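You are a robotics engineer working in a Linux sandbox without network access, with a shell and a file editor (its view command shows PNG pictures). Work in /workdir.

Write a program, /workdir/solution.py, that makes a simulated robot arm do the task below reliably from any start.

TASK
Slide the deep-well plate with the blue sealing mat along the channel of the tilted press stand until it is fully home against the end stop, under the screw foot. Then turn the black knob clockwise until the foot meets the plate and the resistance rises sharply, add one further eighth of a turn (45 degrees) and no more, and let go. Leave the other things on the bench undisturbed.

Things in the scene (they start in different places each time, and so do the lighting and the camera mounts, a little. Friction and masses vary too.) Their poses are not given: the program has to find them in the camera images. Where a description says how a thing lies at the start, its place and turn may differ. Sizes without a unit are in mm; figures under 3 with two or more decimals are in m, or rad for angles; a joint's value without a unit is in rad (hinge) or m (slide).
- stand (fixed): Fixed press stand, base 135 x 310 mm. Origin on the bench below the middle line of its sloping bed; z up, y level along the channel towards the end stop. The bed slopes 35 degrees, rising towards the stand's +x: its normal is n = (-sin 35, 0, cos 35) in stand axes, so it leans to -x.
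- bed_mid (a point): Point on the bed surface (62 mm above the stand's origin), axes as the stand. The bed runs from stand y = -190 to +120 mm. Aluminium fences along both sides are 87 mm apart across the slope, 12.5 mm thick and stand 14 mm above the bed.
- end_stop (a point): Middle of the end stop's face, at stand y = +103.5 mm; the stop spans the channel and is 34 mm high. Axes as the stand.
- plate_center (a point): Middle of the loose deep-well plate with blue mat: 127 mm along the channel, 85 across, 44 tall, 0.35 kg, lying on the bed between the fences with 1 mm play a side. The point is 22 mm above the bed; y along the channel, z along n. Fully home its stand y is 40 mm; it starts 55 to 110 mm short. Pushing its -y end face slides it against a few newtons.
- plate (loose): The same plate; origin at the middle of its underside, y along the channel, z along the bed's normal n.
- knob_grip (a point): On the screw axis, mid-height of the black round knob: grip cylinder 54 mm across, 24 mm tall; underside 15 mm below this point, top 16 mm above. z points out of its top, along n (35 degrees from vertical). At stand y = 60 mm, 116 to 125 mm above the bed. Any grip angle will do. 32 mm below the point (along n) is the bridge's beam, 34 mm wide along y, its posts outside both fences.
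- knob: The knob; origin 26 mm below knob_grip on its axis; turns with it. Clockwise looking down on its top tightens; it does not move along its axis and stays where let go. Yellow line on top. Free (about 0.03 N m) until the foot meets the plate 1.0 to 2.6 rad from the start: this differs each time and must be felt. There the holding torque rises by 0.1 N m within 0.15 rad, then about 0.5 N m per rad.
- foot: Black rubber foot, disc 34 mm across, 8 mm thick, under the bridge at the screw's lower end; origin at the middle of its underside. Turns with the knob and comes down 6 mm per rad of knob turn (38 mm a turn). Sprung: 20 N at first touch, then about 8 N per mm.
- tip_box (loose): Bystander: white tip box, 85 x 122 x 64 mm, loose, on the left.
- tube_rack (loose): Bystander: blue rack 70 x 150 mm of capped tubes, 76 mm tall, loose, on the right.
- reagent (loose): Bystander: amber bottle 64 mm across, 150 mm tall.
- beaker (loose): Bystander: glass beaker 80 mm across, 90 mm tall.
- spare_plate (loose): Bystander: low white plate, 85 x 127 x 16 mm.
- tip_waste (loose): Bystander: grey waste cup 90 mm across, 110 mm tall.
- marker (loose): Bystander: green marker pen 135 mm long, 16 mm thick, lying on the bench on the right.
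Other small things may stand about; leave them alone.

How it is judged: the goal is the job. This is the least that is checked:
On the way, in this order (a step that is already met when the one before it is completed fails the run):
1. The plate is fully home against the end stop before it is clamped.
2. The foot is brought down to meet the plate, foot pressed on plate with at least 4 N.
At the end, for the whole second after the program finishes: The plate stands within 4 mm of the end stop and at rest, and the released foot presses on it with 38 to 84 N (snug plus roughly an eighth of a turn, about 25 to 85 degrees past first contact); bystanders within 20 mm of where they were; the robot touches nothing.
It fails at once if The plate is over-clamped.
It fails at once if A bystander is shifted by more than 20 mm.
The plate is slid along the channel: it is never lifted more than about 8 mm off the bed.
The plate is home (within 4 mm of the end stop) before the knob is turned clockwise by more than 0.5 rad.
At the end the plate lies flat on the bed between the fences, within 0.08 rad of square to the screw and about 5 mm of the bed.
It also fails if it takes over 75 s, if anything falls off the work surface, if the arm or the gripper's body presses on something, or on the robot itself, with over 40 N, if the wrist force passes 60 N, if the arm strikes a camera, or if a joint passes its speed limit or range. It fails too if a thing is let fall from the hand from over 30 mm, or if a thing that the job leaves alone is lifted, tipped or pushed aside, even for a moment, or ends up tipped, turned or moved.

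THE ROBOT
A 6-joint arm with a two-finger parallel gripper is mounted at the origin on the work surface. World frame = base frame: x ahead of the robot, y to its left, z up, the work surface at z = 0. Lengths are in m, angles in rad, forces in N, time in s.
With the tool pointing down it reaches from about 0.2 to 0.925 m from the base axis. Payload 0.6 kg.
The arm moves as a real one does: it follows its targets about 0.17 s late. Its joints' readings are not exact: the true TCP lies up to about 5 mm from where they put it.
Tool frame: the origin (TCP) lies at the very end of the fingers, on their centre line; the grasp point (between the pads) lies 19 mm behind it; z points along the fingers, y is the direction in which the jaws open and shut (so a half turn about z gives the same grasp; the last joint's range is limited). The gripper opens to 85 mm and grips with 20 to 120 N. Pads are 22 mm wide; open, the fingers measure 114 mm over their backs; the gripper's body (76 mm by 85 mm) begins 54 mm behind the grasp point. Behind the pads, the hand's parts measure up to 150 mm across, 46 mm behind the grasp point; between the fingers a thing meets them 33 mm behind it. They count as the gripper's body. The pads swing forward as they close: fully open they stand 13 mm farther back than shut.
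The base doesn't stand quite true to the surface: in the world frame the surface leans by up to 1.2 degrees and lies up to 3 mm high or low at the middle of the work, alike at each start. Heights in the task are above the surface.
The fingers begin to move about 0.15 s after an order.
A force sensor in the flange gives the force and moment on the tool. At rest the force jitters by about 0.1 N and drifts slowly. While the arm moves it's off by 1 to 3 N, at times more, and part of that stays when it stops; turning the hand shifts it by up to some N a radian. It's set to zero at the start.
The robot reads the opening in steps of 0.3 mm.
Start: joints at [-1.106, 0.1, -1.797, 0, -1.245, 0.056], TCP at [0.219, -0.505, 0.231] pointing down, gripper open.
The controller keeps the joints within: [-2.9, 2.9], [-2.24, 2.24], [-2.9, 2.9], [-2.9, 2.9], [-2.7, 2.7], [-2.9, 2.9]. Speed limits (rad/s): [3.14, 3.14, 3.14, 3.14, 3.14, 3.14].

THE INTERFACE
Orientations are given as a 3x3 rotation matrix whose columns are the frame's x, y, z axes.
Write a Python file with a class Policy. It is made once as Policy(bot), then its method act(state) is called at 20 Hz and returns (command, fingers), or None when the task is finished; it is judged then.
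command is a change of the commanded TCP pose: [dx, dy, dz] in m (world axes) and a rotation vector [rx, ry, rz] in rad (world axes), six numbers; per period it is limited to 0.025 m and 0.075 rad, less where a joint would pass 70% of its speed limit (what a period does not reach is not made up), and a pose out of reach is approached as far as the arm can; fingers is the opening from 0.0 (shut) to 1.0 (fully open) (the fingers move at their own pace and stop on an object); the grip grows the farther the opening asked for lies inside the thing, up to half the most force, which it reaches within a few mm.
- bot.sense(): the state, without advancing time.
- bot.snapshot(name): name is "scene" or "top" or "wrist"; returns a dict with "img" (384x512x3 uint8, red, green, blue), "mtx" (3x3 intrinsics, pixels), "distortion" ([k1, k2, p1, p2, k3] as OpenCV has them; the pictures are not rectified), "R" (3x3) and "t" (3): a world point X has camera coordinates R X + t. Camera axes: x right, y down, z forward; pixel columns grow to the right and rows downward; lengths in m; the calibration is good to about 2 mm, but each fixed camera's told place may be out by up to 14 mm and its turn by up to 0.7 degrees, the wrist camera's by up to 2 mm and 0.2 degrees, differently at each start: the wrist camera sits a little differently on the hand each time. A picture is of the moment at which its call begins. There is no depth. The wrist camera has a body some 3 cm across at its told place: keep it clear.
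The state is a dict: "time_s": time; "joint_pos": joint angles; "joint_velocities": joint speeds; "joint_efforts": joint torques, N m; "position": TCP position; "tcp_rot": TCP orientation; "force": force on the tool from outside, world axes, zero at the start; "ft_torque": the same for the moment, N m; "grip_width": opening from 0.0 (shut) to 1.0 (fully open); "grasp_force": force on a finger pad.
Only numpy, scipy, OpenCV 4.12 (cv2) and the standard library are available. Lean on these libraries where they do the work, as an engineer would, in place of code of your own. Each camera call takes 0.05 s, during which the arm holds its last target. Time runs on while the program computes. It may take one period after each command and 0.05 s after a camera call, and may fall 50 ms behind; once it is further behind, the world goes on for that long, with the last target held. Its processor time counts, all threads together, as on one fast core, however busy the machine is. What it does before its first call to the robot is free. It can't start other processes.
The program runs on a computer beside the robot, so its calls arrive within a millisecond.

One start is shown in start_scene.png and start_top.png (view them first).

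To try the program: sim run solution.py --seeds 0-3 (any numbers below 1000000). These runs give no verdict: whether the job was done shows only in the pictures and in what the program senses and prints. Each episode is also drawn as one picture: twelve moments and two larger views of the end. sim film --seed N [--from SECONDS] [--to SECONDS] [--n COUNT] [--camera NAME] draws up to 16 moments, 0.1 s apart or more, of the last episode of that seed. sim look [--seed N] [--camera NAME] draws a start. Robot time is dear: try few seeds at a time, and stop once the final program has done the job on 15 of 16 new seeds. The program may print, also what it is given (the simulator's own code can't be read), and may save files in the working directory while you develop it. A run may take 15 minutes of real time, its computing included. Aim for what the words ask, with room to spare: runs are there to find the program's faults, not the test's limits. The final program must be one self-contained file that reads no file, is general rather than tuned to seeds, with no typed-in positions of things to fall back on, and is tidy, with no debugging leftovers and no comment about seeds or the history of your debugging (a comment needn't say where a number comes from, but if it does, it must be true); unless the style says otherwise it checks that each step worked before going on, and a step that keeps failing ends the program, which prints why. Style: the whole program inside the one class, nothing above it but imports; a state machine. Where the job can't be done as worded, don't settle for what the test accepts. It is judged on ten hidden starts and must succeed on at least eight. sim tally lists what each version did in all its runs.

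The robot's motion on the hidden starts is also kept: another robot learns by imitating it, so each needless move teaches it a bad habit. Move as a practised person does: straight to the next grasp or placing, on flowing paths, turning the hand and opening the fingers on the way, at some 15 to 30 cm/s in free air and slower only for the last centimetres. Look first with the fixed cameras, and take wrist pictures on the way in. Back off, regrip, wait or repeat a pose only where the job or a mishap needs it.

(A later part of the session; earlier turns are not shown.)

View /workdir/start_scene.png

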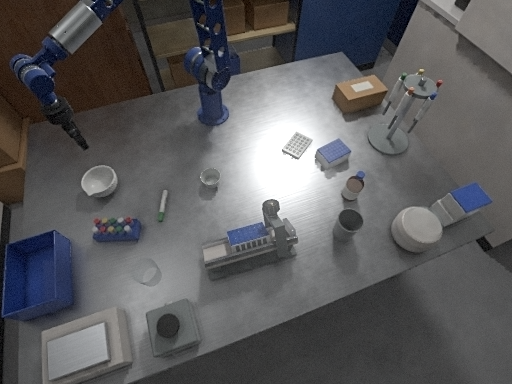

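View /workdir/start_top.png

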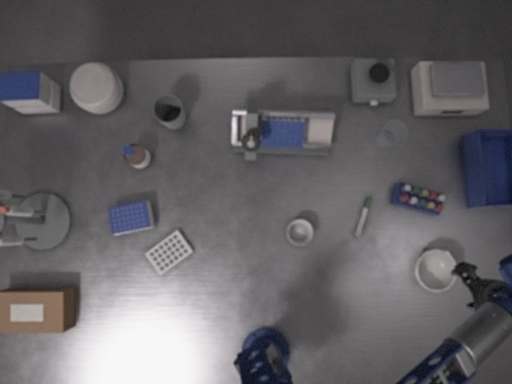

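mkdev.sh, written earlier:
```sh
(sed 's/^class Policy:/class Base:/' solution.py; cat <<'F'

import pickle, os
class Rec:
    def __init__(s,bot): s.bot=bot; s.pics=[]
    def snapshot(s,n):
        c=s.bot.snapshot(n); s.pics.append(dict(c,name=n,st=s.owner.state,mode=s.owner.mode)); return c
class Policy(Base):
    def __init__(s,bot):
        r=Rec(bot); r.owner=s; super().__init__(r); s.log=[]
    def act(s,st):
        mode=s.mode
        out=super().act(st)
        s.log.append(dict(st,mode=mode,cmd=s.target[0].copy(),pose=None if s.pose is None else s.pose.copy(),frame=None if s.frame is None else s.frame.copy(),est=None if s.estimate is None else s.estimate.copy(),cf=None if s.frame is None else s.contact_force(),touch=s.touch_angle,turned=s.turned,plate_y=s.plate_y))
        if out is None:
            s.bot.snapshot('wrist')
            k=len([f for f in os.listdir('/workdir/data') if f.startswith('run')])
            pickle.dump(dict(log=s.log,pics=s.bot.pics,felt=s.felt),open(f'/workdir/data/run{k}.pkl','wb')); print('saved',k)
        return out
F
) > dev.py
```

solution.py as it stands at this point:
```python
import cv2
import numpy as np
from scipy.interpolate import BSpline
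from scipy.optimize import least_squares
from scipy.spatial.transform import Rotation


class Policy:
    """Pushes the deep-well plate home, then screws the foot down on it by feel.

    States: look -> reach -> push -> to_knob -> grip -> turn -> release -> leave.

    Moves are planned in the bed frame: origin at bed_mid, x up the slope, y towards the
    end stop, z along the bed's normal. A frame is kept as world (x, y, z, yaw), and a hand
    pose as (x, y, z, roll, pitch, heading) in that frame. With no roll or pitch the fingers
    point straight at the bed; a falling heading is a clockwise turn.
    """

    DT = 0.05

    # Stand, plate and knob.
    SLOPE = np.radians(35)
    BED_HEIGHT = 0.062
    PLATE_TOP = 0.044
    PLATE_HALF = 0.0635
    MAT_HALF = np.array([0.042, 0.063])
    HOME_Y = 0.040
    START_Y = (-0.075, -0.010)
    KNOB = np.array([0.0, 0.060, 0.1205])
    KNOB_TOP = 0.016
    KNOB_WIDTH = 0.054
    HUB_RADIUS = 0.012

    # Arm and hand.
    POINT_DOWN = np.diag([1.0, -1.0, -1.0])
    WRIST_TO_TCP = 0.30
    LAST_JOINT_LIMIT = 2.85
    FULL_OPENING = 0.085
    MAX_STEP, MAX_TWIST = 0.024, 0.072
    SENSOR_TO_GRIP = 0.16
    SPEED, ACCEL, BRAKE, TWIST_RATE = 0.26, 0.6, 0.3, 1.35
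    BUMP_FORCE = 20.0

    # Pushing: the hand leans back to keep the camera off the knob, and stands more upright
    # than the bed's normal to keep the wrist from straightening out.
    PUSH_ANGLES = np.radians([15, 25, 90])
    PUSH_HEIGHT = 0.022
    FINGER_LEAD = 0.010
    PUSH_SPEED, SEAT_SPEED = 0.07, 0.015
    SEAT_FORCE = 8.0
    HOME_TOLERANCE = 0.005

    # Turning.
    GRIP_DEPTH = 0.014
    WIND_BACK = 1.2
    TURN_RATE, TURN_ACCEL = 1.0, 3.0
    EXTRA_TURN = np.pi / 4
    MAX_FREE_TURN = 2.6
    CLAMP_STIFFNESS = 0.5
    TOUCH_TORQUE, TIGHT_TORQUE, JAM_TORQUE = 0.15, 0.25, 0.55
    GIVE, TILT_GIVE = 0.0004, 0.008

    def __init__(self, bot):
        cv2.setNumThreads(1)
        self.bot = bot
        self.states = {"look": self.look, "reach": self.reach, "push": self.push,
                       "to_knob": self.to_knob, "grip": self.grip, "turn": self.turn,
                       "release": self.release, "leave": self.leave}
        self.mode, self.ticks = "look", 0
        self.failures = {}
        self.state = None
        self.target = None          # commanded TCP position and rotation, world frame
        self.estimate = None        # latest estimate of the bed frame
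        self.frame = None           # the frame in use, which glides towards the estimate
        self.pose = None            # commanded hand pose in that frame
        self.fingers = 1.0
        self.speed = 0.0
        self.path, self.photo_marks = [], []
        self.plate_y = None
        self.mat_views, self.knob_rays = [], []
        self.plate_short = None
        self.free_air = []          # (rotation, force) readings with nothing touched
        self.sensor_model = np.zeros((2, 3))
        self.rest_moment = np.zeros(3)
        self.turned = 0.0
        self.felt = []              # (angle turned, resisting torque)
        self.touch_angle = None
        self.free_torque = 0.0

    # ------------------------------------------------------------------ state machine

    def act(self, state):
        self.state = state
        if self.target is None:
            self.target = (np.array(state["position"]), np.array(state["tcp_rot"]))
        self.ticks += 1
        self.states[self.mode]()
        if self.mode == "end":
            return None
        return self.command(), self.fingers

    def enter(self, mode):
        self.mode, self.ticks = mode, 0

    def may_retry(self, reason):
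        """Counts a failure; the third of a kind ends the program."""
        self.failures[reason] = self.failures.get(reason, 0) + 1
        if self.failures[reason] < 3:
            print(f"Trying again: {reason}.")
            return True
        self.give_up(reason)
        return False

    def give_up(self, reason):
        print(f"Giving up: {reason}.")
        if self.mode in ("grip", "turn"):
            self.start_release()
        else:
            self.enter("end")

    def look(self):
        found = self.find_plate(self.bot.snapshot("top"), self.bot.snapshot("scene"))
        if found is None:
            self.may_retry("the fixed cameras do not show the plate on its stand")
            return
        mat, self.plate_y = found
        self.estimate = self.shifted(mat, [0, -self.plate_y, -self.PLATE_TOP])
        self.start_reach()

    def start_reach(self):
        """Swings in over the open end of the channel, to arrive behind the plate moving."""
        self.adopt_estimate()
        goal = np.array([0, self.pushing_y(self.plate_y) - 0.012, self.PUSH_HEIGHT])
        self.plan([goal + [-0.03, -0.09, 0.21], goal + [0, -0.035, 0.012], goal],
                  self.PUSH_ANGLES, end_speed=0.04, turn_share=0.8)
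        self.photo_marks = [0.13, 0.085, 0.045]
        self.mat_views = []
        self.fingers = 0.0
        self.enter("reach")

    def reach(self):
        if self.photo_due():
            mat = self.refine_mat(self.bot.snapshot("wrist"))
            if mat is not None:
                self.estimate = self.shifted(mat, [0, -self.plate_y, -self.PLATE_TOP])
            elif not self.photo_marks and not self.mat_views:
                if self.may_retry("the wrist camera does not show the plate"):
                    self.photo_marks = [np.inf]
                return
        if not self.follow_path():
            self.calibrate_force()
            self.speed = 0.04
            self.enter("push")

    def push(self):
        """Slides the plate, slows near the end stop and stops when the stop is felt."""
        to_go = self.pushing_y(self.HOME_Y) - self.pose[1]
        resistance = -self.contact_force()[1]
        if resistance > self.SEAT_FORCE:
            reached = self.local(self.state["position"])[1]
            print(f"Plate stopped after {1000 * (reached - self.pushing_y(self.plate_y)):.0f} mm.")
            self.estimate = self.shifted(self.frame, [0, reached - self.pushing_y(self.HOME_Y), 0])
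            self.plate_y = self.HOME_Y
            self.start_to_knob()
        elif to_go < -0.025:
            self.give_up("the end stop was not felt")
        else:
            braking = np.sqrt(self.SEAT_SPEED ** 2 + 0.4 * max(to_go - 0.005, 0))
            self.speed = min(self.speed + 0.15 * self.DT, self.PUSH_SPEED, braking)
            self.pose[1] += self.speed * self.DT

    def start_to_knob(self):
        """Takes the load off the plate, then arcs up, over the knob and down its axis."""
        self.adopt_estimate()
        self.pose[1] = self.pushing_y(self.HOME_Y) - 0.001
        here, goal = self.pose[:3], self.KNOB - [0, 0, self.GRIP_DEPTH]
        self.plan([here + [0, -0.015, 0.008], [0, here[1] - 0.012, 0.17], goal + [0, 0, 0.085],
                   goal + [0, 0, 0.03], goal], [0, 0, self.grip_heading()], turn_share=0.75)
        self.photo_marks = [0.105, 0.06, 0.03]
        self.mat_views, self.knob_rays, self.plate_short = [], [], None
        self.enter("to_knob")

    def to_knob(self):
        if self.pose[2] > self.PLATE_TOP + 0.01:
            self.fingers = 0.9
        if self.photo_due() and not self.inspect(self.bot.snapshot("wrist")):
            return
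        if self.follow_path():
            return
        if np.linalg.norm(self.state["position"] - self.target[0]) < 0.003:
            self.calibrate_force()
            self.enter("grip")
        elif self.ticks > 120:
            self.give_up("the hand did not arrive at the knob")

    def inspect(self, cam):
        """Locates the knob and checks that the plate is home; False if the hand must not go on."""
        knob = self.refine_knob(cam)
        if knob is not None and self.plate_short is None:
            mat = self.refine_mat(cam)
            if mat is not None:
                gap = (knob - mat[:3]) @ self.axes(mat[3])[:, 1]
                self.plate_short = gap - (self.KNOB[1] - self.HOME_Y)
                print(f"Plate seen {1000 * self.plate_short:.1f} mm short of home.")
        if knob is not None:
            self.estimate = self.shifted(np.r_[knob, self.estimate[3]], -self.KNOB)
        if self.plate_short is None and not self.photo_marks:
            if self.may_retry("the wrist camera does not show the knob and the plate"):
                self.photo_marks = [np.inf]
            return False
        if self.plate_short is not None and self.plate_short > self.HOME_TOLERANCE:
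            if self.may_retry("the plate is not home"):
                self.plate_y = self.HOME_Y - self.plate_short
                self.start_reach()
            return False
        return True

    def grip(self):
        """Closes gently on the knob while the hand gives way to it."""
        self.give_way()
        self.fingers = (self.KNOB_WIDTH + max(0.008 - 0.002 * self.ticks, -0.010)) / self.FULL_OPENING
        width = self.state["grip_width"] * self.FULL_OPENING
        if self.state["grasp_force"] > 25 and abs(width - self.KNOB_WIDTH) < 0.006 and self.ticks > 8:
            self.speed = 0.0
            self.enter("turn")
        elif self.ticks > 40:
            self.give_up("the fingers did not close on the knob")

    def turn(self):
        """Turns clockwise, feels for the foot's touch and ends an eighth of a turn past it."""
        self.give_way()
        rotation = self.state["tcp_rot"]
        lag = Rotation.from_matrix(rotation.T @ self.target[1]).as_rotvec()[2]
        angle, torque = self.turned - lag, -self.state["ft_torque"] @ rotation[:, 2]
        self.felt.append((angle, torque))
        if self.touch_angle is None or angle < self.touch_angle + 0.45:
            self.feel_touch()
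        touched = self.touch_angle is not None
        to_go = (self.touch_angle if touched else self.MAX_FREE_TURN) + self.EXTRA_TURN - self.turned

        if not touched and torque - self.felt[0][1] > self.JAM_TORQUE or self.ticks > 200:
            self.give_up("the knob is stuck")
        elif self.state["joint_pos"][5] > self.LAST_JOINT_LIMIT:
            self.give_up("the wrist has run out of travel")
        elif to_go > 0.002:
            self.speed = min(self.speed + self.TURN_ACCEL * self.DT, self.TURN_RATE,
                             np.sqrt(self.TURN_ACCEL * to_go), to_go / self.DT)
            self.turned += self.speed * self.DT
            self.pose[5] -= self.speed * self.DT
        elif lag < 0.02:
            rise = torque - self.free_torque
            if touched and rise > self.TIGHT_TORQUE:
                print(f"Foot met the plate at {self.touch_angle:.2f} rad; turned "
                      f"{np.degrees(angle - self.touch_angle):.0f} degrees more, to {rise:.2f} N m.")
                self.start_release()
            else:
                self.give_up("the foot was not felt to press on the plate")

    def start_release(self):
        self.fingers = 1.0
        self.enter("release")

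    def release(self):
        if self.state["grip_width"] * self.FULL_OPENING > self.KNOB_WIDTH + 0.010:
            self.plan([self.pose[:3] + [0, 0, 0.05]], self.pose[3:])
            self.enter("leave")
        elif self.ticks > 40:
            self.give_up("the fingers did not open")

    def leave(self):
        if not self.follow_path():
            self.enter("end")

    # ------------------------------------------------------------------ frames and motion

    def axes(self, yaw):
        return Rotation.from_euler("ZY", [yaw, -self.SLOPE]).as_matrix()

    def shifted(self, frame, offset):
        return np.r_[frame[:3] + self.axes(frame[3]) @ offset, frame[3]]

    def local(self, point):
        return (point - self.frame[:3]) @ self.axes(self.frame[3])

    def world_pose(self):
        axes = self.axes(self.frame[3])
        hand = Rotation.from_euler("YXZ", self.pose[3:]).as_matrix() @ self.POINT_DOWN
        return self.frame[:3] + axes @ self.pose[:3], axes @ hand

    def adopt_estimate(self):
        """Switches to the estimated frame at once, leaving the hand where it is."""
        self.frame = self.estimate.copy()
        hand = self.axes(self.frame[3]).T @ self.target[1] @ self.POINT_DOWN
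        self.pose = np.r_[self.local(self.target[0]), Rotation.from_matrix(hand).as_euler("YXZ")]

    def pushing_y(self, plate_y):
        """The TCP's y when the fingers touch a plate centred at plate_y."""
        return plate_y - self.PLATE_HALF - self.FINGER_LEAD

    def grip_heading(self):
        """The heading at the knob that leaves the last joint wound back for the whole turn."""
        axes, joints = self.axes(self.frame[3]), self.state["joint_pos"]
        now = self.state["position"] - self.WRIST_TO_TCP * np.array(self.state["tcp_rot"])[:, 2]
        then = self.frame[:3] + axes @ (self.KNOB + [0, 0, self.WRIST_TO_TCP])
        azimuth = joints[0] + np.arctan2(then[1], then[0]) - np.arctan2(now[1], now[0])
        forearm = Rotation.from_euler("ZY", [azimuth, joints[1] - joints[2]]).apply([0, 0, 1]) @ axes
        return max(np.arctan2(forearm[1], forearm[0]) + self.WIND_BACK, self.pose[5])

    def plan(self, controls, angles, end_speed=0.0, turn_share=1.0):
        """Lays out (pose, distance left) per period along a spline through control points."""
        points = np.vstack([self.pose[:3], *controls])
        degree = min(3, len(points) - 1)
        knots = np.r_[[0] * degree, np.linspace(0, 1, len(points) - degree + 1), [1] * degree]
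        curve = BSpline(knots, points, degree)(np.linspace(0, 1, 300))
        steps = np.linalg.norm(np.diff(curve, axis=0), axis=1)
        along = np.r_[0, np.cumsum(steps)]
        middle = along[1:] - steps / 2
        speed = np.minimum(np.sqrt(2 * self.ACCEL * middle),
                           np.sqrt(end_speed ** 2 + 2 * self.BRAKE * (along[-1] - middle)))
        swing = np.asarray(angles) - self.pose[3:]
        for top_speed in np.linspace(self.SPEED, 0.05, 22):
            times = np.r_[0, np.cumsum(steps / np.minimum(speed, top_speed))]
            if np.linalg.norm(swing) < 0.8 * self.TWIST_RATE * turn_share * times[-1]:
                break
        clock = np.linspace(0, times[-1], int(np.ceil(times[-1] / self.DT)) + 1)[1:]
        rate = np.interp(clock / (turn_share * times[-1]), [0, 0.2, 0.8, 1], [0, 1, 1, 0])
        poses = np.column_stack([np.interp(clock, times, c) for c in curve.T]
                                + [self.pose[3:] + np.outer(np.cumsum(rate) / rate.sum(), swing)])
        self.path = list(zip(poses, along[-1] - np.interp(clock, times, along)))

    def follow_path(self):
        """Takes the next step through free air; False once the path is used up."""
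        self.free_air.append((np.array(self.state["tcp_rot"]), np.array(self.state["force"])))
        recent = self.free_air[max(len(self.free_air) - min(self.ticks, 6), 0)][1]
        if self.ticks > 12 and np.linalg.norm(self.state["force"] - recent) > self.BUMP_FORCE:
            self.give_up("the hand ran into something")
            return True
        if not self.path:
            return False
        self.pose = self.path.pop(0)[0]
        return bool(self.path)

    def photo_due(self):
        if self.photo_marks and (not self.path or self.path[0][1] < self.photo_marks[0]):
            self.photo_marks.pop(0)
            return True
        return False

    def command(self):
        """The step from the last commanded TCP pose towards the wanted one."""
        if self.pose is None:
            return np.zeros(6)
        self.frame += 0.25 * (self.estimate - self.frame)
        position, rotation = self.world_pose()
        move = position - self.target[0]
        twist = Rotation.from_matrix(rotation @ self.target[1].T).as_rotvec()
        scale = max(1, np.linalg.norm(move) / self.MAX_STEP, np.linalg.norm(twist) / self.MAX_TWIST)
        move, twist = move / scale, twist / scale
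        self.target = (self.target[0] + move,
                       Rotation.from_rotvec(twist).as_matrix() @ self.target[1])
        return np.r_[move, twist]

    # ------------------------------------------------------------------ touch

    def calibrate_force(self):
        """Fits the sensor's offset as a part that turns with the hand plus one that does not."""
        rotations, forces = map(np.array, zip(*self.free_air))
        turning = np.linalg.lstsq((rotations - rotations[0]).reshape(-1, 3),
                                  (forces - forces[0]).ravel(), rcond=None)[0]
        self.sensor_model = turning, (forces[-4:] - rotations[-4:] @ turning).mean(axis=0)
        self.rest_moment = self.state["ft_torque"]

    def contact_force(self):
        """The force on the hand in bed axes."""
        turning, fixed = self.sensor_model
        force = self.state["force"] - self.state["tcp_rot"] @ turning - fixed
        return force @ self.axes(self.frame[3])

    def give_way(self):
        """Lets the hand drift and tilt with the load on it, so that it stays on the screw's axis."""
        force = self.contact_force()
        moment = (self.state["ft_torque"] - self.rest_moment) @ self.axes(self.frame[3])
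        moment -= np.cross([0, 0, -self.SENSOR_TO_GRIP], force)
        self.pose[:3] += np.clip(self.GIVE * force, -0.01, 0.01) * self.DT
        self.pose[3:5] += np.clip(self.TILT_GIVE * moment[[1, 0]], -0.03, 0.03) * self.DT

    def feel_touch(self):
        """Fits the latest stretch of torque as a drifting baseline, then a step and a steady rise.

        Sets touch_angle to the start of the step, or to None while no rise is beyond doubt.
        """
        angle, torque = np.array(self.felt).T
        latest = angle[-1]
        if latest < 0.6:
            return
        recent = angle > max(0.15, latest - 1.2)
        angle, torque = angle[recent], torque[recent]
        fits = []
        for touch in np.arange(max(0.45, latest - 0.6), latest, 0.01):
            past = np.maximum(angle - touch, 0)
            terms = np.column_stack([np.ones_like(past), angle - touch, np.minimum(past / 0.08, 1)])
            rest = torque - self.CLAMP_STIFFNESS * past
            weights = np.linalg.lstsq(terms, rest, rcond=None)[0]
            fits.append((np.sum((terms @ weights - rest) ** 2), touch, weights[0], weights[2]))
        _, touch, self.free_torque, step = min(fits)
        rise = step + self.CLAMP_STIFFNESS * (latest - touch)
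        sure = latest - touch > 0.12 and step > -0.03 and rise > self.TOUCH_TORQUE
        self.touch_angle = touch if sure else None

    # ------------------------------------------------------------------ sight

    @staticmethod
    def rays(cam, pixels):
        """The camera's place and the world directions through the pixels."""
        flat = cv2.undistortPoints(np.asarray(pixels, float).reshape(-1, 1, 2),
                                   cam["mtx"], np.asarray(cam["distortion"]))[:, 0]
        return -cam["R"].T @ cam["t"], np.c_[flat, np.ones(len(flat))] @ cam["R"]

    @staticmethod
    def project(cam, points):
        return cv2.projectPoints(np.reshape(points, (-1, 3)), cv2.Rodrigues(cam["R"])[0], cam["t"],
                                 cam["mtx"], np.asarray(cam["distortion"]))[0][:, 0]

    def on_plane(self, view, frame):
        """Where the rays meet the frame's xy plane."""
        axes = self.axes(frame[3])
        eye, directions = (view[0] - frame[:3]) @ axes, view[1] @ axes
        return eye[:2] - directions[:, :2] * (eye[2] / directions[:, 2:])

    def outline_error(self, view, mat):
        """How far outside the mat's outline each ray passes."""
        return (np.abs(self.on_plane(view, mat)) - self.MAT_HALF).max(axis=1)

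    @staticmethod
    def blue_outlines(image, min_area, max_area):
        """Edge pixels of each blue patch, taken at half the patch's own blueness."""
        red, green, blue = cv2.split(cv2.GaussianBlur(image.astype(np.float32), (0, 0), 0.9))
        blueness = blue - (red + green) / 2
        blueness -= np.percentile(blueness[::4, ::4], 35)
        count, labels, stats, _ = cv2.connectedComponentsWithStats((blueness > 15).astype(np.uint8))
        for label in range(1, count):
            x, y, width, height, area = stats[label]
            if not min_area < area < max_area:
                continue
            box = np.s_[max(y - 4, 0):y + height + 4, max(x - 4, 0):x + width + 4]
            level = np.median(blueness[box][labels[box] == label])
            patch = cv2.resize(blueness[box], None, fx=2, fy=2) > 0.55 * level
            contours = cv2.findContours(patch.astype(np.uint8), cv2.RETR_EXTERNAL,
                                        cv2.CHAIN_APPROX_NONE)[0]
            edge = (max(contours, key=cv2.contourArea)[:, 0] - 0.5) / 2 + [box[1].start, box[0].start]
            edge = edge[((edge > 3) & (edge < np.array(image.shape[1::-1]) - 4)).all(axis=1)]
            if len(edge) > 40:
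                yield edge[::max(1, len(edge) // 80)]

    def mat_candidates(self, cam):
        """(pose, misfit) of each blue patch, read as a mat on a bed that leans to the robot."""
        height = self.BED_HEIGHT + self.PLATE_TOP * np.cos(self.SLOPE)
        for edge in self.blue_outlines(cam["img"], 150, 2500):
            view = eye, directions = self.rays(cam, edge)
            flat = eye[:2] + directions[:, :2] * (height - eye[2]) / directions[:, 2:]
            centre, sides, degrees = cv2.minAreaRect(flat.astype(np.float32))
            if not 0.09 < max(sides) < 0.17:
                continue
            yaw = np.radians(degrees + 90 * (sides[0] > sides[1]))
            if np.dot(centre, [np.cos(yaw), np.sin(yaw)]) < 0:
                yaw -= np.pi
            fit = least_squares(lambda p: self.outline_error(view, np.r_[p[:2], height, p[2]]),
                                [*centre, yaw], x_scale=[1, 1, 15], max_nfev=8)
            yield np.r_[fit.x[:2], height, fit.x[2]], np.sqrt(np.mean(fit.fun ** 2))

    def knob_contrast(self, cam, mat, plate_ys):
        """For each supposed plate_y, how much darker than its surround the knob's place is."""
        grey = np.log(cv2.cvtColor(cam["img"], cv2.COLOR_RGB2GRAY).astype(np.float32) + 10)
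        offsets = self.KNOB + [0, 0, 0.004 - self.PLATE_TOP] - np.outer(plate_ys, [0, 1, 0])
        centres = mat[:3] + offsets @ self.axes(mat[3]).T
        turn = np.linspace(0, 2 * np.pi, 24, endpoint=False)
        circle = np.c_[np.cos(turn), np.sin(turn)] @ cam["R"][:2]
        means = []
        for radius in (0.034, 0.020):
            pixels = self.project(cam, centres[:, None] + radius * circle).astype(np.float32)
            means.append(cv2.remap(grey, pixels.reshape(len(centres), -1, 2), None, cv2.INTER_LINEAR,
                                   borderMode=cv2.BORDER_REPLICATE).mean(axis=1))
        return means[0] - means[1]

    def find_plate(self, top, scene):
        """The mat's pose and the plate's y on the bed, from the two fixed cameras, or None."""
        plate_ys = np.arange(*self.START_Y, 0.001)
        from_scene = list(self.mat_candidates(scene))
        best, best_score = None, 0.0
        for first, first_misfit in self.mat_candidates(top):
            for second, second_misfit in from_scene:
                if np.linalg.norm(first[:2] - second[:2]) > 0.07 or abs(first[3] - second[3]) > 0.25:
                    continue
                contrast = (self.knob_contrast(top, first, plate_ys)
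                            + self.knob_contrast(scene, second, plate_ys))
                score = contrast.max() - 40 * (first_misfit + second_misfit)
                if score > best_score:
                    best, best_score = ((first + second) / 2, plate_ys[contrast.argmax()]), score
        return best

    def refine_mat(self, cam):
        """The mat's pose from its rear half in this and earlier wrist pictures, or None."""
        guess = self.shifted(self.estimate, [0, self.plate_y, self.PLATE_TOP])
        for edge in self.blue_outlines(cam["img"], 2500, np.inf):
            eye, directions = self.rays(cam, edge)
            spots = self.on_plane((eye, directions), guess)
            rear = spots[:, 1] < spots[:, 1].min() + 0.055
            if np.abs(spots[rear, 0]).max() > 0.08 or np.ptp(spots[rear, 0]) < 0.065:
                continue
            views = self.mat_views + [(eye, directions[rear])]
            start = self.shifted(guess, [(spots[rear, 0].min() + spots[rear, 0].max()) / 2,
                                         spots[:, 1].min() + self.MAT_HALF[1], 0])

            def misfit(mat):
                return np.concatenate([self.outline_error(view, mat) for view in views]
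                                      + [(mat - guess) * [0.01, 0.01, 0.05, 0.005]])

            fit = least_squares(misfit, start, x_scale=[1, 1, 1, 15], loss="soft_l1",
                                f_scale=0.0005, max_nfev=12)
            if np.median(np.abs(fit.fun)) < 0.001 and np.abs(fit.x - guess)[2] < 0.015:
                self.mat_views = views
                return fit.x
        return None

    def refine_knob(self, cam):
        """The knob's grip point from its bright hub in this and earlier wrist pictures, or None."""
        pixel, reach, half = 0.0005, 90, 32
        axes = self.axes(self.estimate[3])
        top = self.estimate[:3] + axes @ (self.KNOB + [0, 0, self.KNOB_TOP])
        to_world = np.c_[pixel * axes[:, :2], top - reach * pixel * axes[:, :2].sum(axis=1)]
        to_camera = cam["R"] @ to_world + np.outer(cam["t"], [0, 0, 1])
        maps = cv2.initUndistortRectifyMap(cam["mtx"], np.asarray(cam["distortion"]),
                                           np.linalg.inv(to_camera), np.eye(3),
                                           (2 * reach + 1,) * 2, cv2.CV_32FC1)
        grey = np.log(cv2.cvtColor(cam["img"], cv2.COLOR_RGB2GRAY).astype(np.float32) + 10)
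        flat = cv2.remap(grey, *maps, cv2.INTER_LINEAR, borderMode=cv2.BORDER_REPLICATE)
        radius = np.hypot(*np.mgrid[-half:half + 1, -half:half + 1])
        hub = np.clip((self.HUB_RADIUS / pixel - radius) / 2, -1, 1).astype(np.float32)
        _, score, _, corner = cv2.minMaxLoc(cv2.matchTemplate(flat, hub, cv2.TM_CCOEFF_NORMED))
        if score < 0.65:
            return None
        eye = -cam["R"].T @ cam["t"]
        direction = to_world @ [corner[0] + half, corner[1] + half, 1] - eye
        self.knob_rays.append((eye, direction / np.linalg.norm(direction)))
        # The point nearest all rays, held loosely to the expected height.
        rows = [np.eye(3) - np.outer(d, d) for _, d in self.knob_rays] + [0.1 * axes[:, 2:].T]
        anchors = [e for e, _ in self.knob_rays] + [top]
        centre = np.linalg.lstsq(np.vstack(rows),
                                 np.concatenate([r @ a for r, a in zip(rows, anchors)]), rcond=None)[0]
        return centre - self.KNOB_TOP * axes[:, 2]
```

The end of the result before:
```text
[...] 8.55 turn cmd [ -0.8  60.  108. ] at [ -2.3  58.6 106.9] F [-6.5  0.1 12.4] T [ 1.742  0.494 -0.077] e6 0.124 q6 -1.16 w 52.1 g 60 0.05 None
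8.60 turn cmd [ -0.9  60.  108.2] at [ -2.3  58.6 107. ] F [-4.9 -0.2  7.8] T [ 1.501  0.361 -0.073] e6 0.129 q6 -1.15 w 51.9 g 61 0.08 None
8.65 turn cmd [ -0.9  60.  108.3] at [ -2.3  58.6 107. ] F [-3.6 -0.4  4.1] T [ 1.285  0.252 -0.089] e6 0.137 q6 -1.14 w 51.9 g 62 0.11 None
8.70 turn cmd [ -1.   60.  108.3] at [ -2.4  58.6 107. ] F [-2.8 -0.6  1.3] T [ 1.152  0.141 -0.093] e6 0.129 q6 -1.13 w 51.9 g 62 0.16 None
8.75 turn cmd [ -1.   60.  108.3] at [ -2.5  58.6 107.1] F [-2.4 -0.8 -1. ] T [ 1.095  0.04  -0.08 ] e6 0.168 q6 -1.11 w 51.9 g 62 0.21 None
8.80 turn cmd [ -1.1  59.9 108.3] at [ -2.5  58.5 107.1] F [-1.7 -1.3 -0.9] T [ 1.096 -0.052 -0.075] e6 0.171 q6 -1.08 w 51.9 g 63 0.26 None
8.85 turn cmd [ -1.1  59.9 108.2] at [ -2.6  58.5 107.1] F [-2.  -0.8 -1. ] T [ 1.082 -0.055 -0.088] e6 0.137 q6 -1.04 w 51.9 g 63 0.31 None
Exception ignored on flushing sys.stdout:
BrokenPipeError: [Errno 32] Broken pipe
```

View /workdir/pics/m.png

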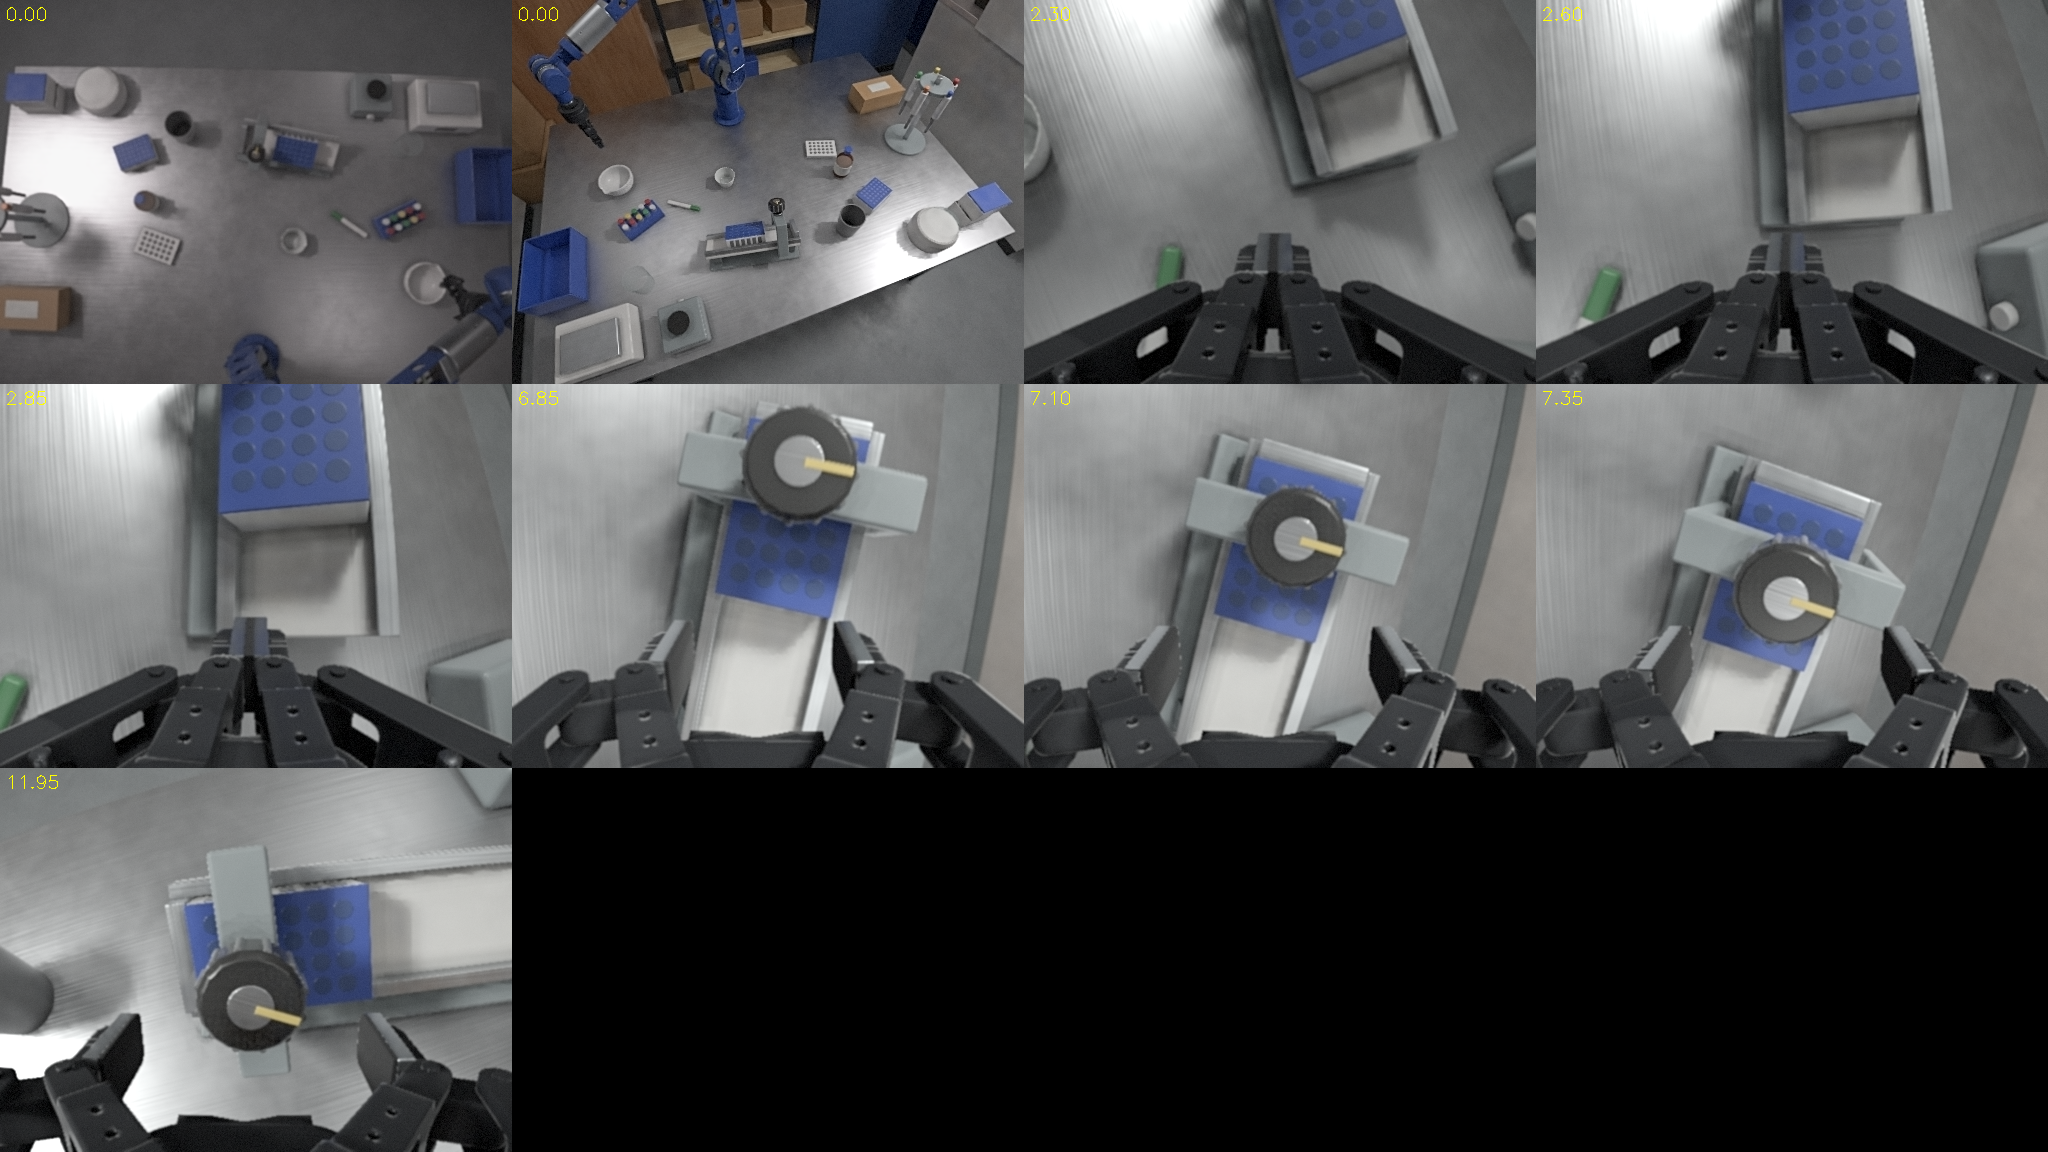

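```bash
cd /workdir; python3 - <<'E'
s=open('solution.py').read()
def rep(a,b):
    global s
    assert a in s,a
    s=s.replace(a,b)
def between(a,b,new):
    global s
    i=s.index(a); j=s.index(b,i); s=s[:i]+new+s[j:]
rep("import cv2\n","from collections import deque\n\nimport cv2\n")
rep("PUSH_SPEED, SEAT_SPEED = 0.07, 0.015","PUSH_SPEED, SEAT_SPEED = 0.08, 0.02")
rep("HOME_TOLERANCE = 0.005","HOME_TOLERANCE = 0.003")
rep("        self.free_air = [] ","        self.recent_forces = deque(maxlen=6)\n        self.free_air = [] ")
rep("        self.ticks += 1\n","        self.ticks += 1\n        self.recent_forces.append(state[\"force\"])\n")
rep("""        self.mat_views = []
        self.fingers = 0.0
        self.enter("reach")

    def reach(self):
""","""        self.mat_views = []
        self.enter("reach")

    def reach(self):
        if self.pose[1] < self.KNOB[1] - self.KNOB_WIDTH:
            self.fingers = 0.0
""")
rep("end_speed=0.04, turn","end_speed=self.MEET_SPEED, turn")
rep("self.speed = 0.04\n","self.speed = self.MEET_SPEED\n")
rep("PUSH_SPEED, SEAT_SPEED = 0.08, 0.02","MEET_SPEED, PUSH_SPEED, SEAT_SPEED = 0.04, 0.08, 0.02")
between("        resistance = -self.contact_force()[1]","        elif to_go < -0.025",'''        if -self.contact_force()[1] > self.SEAT_FORCE:
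            # A small surprise is an error in where the stop was seen; a large one is a snag.
            surprise = self.local(self.state["position"])[1] - self.pushing_y(self.HOME_Y)
            correction = max(surprise, -0.010)
            self.estimate = self.shifted(self.frame, [0, correction, 0])
            self.plate_y = self.HOME_Y + surprise - correction
            self.start_to_knob()
''')
rep("max(to_go - 0.005, 0)","max(to_go - 0.004, 0)")
rep("self.pose[1] = self.pushing_y(self.HOME_Y) - 0.001","self.pose[1] = self.pushing_y(self.plate_y) - 0.001")
between("    def inspect(self, cam):","    def grip(self):",'''    def inspect(self, cam):
        """Locates the knob and checks that the plate is home; False if the hand must not go on."""
        knob = self.refine_knob(cam)
        if knob is not None:
            mat = self.refine_mat(cam) if self.plate_short is None else None
            if mat is not None:
                gap = (knob - mat[:3]) @ self.axes(mat[3])[:, 1]
                self.plate_short = gap - (self.KNOB[1] - self.HOME_Y)
                print(f"Plate seen {1000 * self.plate_short:+.1f} mm from home.")
            self.estimate = self.shifted(np.r_[knob, self.estimate[3]], -self.KNOB)
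        if self.plate_short is None:
            if self.photo_marks:
                return True
            if self.may_retry("the wrist camera does not show the knob and the plate"):
                self.photo_marks = [np.inf]
            return False
        if self.plate_short > self.HOME_TOLERANCE:
            if self.may_retry("the plate is not home"):
                self.plate_y = self.HOME_Y - self.plate_short
                self.start_reach()
            return False
        return True

''')
rep("""        self.fingers = (self.KNOB_WIDTH + max(0.008 - 0.002 * self.ticks, -0.010)) / self.FULL_OPENING
        width = self.state["grip_width"] * self.FULL_OPENING
        if self.state["grasp_force"] > 25 and abs(width - self.KNOB_WIDTH) < 0.006 and self.ticks > 8:
""","""        clearance = max(0.008 - 0.002 * self.ticks, -0.010)
        self.fingers = (self.KNOB_WIDTH + clearance) / self.FULL_OPENING
        width_error = self.state["grip_width"] * self.FULL_OPENING - self.KNOB_WIDTH
        if self.state["grasp_force"] > 25 and abs(width_error) < 0.006:
""")
rep("""        to_go = (self.touch_angle if touched else self.MAX_FREE_TURN) + self.EXTRA_TURN - self.turned

        if not touched and torque - self.felt[0][1] > self.JAM_TORQUE or self.ticks > 200:
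""","""        goal = (self.touch_angle if touched else self.MAX_FREE_TURN) + self.EXTRA_TURN
        to_go = goal - self.turned

        if (not touched and torque - self.felt[0][1] > self.JAM_TORQUE) or self.ticks > 200:
""")
between("        self.free_air.append((np","    def photo_due",'''        if self.ticks > 2 * self.recent_forces.maxlen:
            if np.linalg.norm(self.recent_forces[-1] - self.recent_forces[0]) > self.BUMP_FORCE:
                self.give_up("the hand ran into something")
                return True
            self.free_air.append((self.state["tcp_rot"], self.state["force"]))
        if self.path:
            self.pose = self.path.pop(0)[0]
        return bool(self.path)

''')
rep('np.array(self.state["tcp_rot"])[:, 2]','self.state["tcp_rot"][:, 2]')
rep('''        forearm = Rotation.from_euler("ZY", [azimuth, joints[1] - joints[2]]).apply([0, 0, 1]) @ axes
''','''        elbow = Rotation.from_euler("ZY", [azimuth, joints[1] - joints[2]])
        forearm = elbow.apply([0, 0, 1]) @ axes
''')
rep('''    def photo_due(self):
''','''    def photo_due(self):
        """True once for each mark, as the distance left on the path falls below it."""
''')
rep('''            edge = (max(contours, key=cv2.contourArea)[:, 0] - 0.5) / 2 + [box[1].start, box[0].start]
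''','''            edge = max(contours, key=cv2.contourArea)[:, 0]
            edge = (edge - 0.5) / 2 + [box[1].start, box[0].start]
''')
rep('''        centre = np.linalg.lstsq(np.vstack(rows),
                                 np.concatenate([r @ a for r, a in zip(rows, anchors)]), rcond=None)[0]
''','''        wanted = np.concatenate([row @ anchor for row, anchor in zip(rows, anchors)])
        centre = np.linalg.lstsq(np.vstack(rows), wanted, rcond=None)[0]
''')
rep('''                if np.linalg.norm(first[:2] - second[:2]) > 0.07 or abs(first[3] - second[3]) > 0.25:
''','''                apart = first - second
                if np.linalg.norm(apart[:2]) > 0.07 or abs(apart[3]) > 0.25:
''')
rep('''        scale = max(1, np.linalg.norm(move) / self.MAX_STEP, np.linalg.norm(twist) / self.MAX_TWIST)
''','''        scale = max(1, np.linalg.norm(move) / self.MAX_STEP,
                    np.linalg.norm(twist) / self.MAX_TWIST)
''')
rep('''            means.append(cv2.remap(grey, pixels.reshape(len(centres), -1, 2), None, cv2.INTER_LINEAR,
                                   borderMode=cv2.BORDER_REPLICATE).mean(axis=1))
''','''            rings = cv2.remap(grey, pixels.reshape(len(centres), -1, 2), None, cv2.INTER_LINEAR,
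                              borderMode=cv2.BORDER_REPLICATE)
            means.append(rings.mean(axis=1))
''')
rep('"""Lets the hand drift and tilt with the load on it, so that it stays on the screw\'s axis."""','"""Lets the hand drift and tilt with its load, so that it stays on the screw\'s axis."""')
rep('"""Fits the latest stretch of torque as a drifting baseline, then a step and a steady rise.','"""Fits the latest torques as a drifting baseline, then a step and a steady rise.')
open('solution.py','w').write(s)
E
awk 'length>100{print FILENAME": "FNR}' solution.py
bash mkdev.sh; cat dev.py - > fault.py <<'E'
    def contact_force(s):
        f=super().contact_force()
        if s.mode=='push' and not s.failures and s.pose[1]>s.pushing_y(s.HOME_Y)-0.014: f=f+[0,-20,0]
        return f
E
sim run fault.py --seeds 3-3; sim run dev.py --seeds 4-8; python3 an.py 5 6 7 8 9 10
```

```text
solution.py: 262
seed 3: ran (16.25 s)
  peaks (forces smoothed over 0.04 s; joint_speed as a share of its limit): {'wrist_N': 20.95, 'joint_speed': 0.45}
  printed:
    Plate seen +20.6 mm from home.
    Trying again: the plate is not home.
    Plate seen -0.6 mm from home.
    Foot met the plate at 1.69 rad; turned 44 degrees more, to 0.69 N m.
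    saved 5
seed 3 drawn, picture: /workdir/pics/film_18_3.png
1 run
seed 4: ran (13.3 s)
  peaks (forces smoothed over 0.04 s; joint_speed as a share of its limit): {'wrist_N': 23.41, 'joint_speed': 0.51}
  printed:
    Plate seen -1.6 mm from home.
    Foot met the plate at 2.17 rad; turned 44 degrees more, to 0.67 N m.
    saved 6
seed 5: ran (12.35 s)
  peaks (forces smoothed over 0.04 s; joint_speed as a share of its limit): {'wrist_N': 24.85, 'joint_speed': 0.53}
  printed:
    Plate seen +0.1 mm from home.
    Giving up: the knob is stuck.
    saved 9
seed 6: ran (12.55 s)
  peaks (forces smoothed over 0.04 s; joint_speed as a share of its limit): {'wrist_N': 25.5, 'joint_speed': 0.5}
  printed:
    Plate seen -0.6 mm from home.
    Giving up: the knob is stuck.
    saved 7
seed 7: ran (12.35 s)
  peaks (forces smoothed over 0.04 s; joint_speed as a share of its limit): {'wrist_N': 23.65, 'joint_speed': 0.51}
  printed:
    Plate seen -1.9 mm from home.
    Foot met the plate at 0.99 rad; turned 44 degrees more, to 0.67 N m.
    saved 8
seed 8: ran (13.65 s)
  peaks (forces smoothed over 0.04 s; joint_speed as a share of its limit): {'wrist_N': 25.26, 'joint_speed': 0.56}
  printed:
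    Plate seen -0.3 mm from home.
    Foot met the plate at 1.64 rad; turned 44 degrees more, to 0.71 N m.
    saved 10
seed 4 drawn, picture: /workdir/pics/film_23_4.png
seed 5 drawn, picture: /workdir/pics/film_23_5.png
seed 6 drawn, picture: /workdir/pics/film_23_6.png
seed 7 drawn, picture: /workdir/pics/film_23_7.png
seed 8 drawn, picture: /workdir/pics/film_23_8.png
5 run
run 5 look@0.0 reach@0.1 push@3.6 to_knob@4.6 reach@5.6 push@7.2 to_knob@8.4 grip@10.5 turn@10.9 release@14.0 leave@14.2 end 14.9 gaps [0.15, 0.1, 0.1, 0.1, 0.1, 0.1, 0.1, 0.1, 0.1, 0.1, 0.1]
  push: slide 1.2  stop at -30.8 (exp -33.5) fixed-cam err [-4.9 -6.6 -3.1] -0.017 peak 2.0 minFz -1.9
  knob corr [ 3.5 11.5  0. ] [ 0.7 12.6  1.6] [ 3.2 10.1  1.6] [ 3.  10.1  1.4] [2.9 9.9 2.8]
  grip peak 18.7 turn maxF [4.4 2.8 6. ] maxM 2.5 drift [-3.   0.8  1.3] [0.  1.9] q6 -1.45..0.89 min -2.50 grip 63
  hand turned 2.471, knob line turned 2.441, touch 1.686 -> past 43.3 deg
  torque 0.00 0.07 0.07 0.08 0.08 0.09 0.10 0.10 | -0.14:0.09 -0.09:0.09 -0.04:0.09 +0.01:0.11 +0.06:0.35 +0.11:0.38 +0.16:0.41 | end 0.78
run 6 look@0.0 reach@0.1 push@3.4 to_knob@5.0 grip@7.0 turn@7.5 release@11.1 leave@11.3 end 11.9 gaps [0.15, 0.1, 0.1, 0.1, 0.1, 0.1, 0.1]
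  push: slide 1.8  stop at -30.3 (exp -33.5) fixed-cam err [-16.8  -1.5   7.8] -0.011 peak 11.5 minFz -1.6
  knob corr [ 5. -1.  0.] [ 4.7 -1.7  2.3] [ 4.6 -2.2  5.6]
  grip peak 22.4 turn maxF [4.  2.3 6.5] maxM 1.8 drift [-3.1  0.1  1. ] [0.1 1.4] q6 -1.18..1.68 min -2.42 grip 63
  hand turned 2.960, knob line turned 2.919, touch 2.175 -> past 42.7 deg
  torque 0.00 0.05 0.04 0.04 0.03 0.04 0.04 0.03 0.01 0.01 | -0.12:-0.00 -0.08:-0.00 -0.03:0.00 +0.02:0.06 +0.07:0.27 +0.12:0.29 +0.17:0.32 | end 0.67
run 7 look@0.0 reach@0.1 push@3.5 to_knob@5.4 grip@7.5 turn@7.9 release@10.3 leave@10.6 end 11.2 gaps [0.15, 0.1, 0.1, 0.1, 0.1, 0.1, 0.1]
  push: slide 1.7  stop at -26.6 (exp -33.5) fixed-cam err [-8.6  2.4 -1.8] 0.006 peak 12.1 minFz -1.3
  knob corr [ 3.5 -1.5 -0. ] [ 3.2 -1.9  1. ] [ 2.9 -2.   1.7]
  grip peak 23.1 turn maxF [4.3 2.8 8. ] maxM 2.5 drift [-3.1 -0.6  1.5] [0.6 0.7] q6 -1.25..0.76 min -2.45 grip 64
  hand turned 2.208, knob line turned 2.135, touch nan -> past nan deg
  torque  | +0.00:0.00 +0.00:0.04 +0.00:0.05 +0.01:0.03 +0.02:0.05 +0.03:0.02 +0.06:0.04 +0.09:0.04 +0.12:0.04 +0.16:0.04 | end 0.65
run 8 look@0.0 reach@0.1 push@3.5 to_knob@5.2 grip@7.3 turn@7.8 release@10.1 leave@10.3 end 11.0 gaps [0.15, 0.1, 0.1, 0.1, 0.1, 0.1, 0.1]
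  push: slide 1.2  stop at -28.4 (exp -33.5) fixed-cam err [-11.2   2.    0.2] -0.002 peak 12.9 minFz -2.1
  knob corr [-0. -3.  0.] [-0.  -2.2 -3. ] [-0.2 -2.3 -2.7]
  grip peak 21.4 turn maxF [4.9 2.6 3.8] maxM 1.9 drift [-2.8 -0.8  1.7] [0.5 0.5] q6 -1.18..0.54 min -2.31 grip 63
  hand turned 1.771, knob line turned 1.724, touch 0.986 -> past 42.3 deg
  torque 0.00 0.06 0.07 0.08 | -0.14:0.10 -0.09:0.09 -0.04:0.09 +0.01:0.10 +0.06:0.38 +0.11:0.40 +0.16:0.44 | end 0.76
run 9 look@0.0 reach@0.1 push@3.5 to_knob@5.6 grip@7.7 turn@8.1 release@10.1 leave@10.3 end 11.0 gaps [0.15, 0.1, 0.1, 0.1, 0.1, 0.1, 0.1]
  push: slide 1.5  stop at -32.8 (exp -33.5) fixed-cam err [-8.2 -6.6  1.6] -0.003 peak 14.7 minFz -1.3
  knob corr [3.  1.5 0. ] [2.2 0.7 1.9] [1.7 0.3 3.2]
  grip peak 22.7 turn maxF [1.8 2.7 6.5] maxM 1.9 drift [-1.1 -1.9  1.2] [0.7 0.1] q6 -1.22..0.40 min -2.35 grip 64
  hand turned 1.808, knob line turned 1.746, touch nan -> past nan deg
  torque  | +0.00:0.00 +0.00:-0.01 +0.00:0.01 +0.01:0.00 +0.02:0.03 +0.03:0.03 +0.06:0.03 +0.09:0.03 +0.12:0.05 +0.16:0.05 | end 0.60
run 10 look@0.0 reach@0.1 push@3.7 to_knob@5.9 grip@8.0 turn@8.4 release@11.4 leave@11.7 end 12.3 gaps [0.15, 0.1, 0.1, 0.1, 0.1, 0.1, 0.1]
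  push: slide 1.4  stop at -30.0 (exp -33.5) fixed-cam err [ 0.2 -6.8 -5.6] -0.008 peak 10.5 minFz -1.5
  knob corr [ 2.  -1.5 -0. ] [ 2.2 -2.6  3.8] [ 1.9 -2.7  4.6]
  grip peak 23.0 turn maxF [4.4 3.  5.3] maxM 2.0 drift [-3.4  1.8  1.1] [-0.1  1.3] q6 -1.18..1.16 min -2.57 grip 64
  hand turned 2.421, knob line turned 2.379, touch 1.635 -> past 42.6 deg
  torque 0.00 -0.02 -0.01 -0.03 -0.05 -0.06 -0.06 -0.07 | -0.14:-0.06 -0.09:-0.07 -0.04:-0.06 +0.01:-0.02 +0.06:0.20 +0.11:0.24 +0.16:0.27 | end 0.65
```

```bash
cd /workdir; python3 - <<'E'
import pickle,numpy as np
for k in (7,9):
    d=pickle.load(open(f'data/run{k}.pkl','rb'));tu=[s for s in d['log'] if s['mode']=='turn']
    print(k)
    for s,f in list(zip(tu,d['felt']))[18:]: print('%.3f %.3f'%f,s['touch'])
E
```

```text
7
0.600 -0.343 None
0.650 -0.325 None
0.700 -0.310 None
0.750 -0.302 None
0.800 -0.309 None
0.850 -0.303 None
0.900 -0.292 None
0.950 -0.274 None
1.000 -0.272 None
1.050 -0.255 None
1.100 -0.247 None
1.150 -0.234 None
1.200 -0.221 None
1.250 -0.225 None
1.300 -0.212 None
1.350 -0.180 None
1.400 -0.189 None
1.450 -0.161 None
1.500 -0.174 None
1.550 -0.155 None
1.600 -0.156 None
1.650 -0.133 None
1.700 -0.121 None
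1.749 -0.107 None
1.799 -0.122 None
1.849 -0.089 None
1.899 -0.088 None
1.949 -0.065 None
1.999 -0.047 None
2.047 0.231 None
9
0.600 0.172 None
0.650 0.170 None
0.700 0.194 None
0.750 0.208 None
0.800 0.206 None
0.851 0.227 None
0.901 0.232 None
0.951 0.265 None
1.001 0.251 None
1.051 0.266 None
1.101 0.283 None
1.151 0.288 None
1.201 0.300 None
1.251 0.290 None
1.301 0.294 None
1.351 0.324 None
1.401 0.329 None
1.451 0.338 None
1.501 0.342 None
1.551 0.354 None
1.600 0.379 None
1.648 0.641 None
```

```bash
cd /workdir; python3 - <<'E'
s=open('solution.py').read()
def rep(a,b):
    global s
    assert a in s,a
    s=s.replace(a,b)
rep("if (not touched and torque - self.felt[0][1] > self.JAM_TORQUE) or self.ticks > 200:","if torque - self.felt[-10:][0][1] > self.JAM_TORQUE or self.ticks > 200:")
rep("0.15, 0.25, 0.55","0.15, 0.25, 1.3")
rep("""touch, weights[0], weights[2]))
        _, touch, self.free_torque, step = min(fits)
""","""touch, *weights))
        _, touch, level, drift, step = min(fits)
        self.free_torque = level + drift * self.EXTRA_TURN
""")
rep("        self.free_torque = 0.0\n","        self.free_torque = 0.0      # what the sensor would read at the turn's end, unclamped\n")
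rep('''                      f"{np.degrees(angle - self.touch_angle):.0f} degrees more, to {rise:.2f} N m.")''','''                      f"{np.degrees(angle - self.touch_angle):.0f} degrees more ({rise:.2f} N m).")''')
open('solution.py','w').write(s)
E
awk 'length>100{print FILENAME": "FNR}' solution.py
cat > t_feel.py <<'E'
import numpy as np,time
from solution import Policy
rng=np.random.default_rng(0)
for name,w,st,k in (('stated',0.15,0.1,0.5),('seen',0.06,0.27,0.58),('soft',0.15,0.08,0.35)):
    errs=[];late=[];fp=0;rs=[]
    for n in range(120):
        P=Policy(None);tc=rng.uniform(1,2.6);A=rng.uniform(0,0.45);ph=rng.uniform(0,6.3);walk=0;first=None;x=0
        while True:
            x+=0.05;walk+=rng.normal(0,0.003)
            P.felt.append((x,A*np.sin(x+ph)+walk+rng.normal(0,0.01)+np.interp(x-tc,[0,w,w+3],[0,st,st+3*k])))
            if P.touch_angle is None or x<P.touch_angle+0.45: P.feel_touch()
            if P.touch_angle is not None and first is None: first=x-tc; fp+=first<0
            if x>=(2.6 if P.touch_angle is None else P.touch_angle)+0.785: break
        errs.append(np.degrees((2.6 if P.touch_angle is None else P.touch_angle)-tc));late.append(9 if first is None else first);rs.append(P.felt[-1][1]-P.free_torque)
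    print(name,'err deg',np.percentile(errs,[0,5,50,95,100]).round(1),'detected after',np.percentile(late,[0,50,100]).round(2),'false',fp,'rise',np.percentile(rs,[0,50,100]).round(2))
E
python3 t_feel.py
cat > t_knob.py <<'E'
import pickle,numpy as np,cv2,sys
from solution import Policy
orig=cv2.minMaxLoc; sc=[]
def spy(m): r=orig(m); sc.append(round(r[1],2)); return r
cv2.minMaxLoc=spy
for k in sys.argv[1:]:
    d=pickle.load(open(f'data/run{k}.pkl','rb'));sc.clear();ok=[]
    for c in d['pics']:
        if c['name']!='wrist' or c['mode'] not in('reach','to_knob'): continue
        s=[s for s in d['log'] if s['time_s']<c['st']['time_s']][-1]
        P=Policy(None);P.estimate=s['est'];P.plate_y=s['plate_y']
        if c['mode']=='to_knob': P.refine_knob(c)
        ok.append(int(P.refine_mat(c) is not None))
    print(k,sc,ok)
E
python3 t_knob.py 1 2 3 4 5 6 7 8 9 10
```

```text
stated err deg [-85.9  -3.2   0.6   3.2   4.8] detected after [-0.95  0.29  0.58] false 1 rise [0.22 0.43 0.68]
seen err deg [-65.9  -1.   -0.4   0.    0.4] detected after [-0.6   0.14  0.17] false 4 rise [0.39 0.69 0.96]
soft err deg [-91.1  -7.6  -0.1  57.   90.8] detected after [-1.14  0.35  9.  ] false 1 rise [-0.33  0.32  0.55]
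1 [0.85, 0.9, 0.89] [0, 1, 1, 1, 1, 0]
2 [0.85, 0.9, 0.9] [1, 1, 1, 1, 1, 0]
3 [0.89, 0.89, 0.89] [1, 1, 1, 1, 1, 0]
4 [0.89, 0.89, 0.88] [1, 1, 1, 1, 1, 1]
5 [0.79, 0.86, 0.87, 0.86] [1, 1, 1, 1, 1, 1, 1, 1, 1, 1]
6 [0.91, 0.87, 0.75] [1, 1, 1, 1, 1, 1]
7 [0.89, 0.85, 0.9] [1, 1, 1, 1, 1, 0]
8 [0.86, 0.86, 0.88] [1, 1, 1, 1, 1, 1]
9 [0.9, 0.88, 0.88] [1, 1, 1, 1, 1, 1]
10 [0.92, 0.85, 0.86] [1, 1, 1, 1, 1, 0]
```

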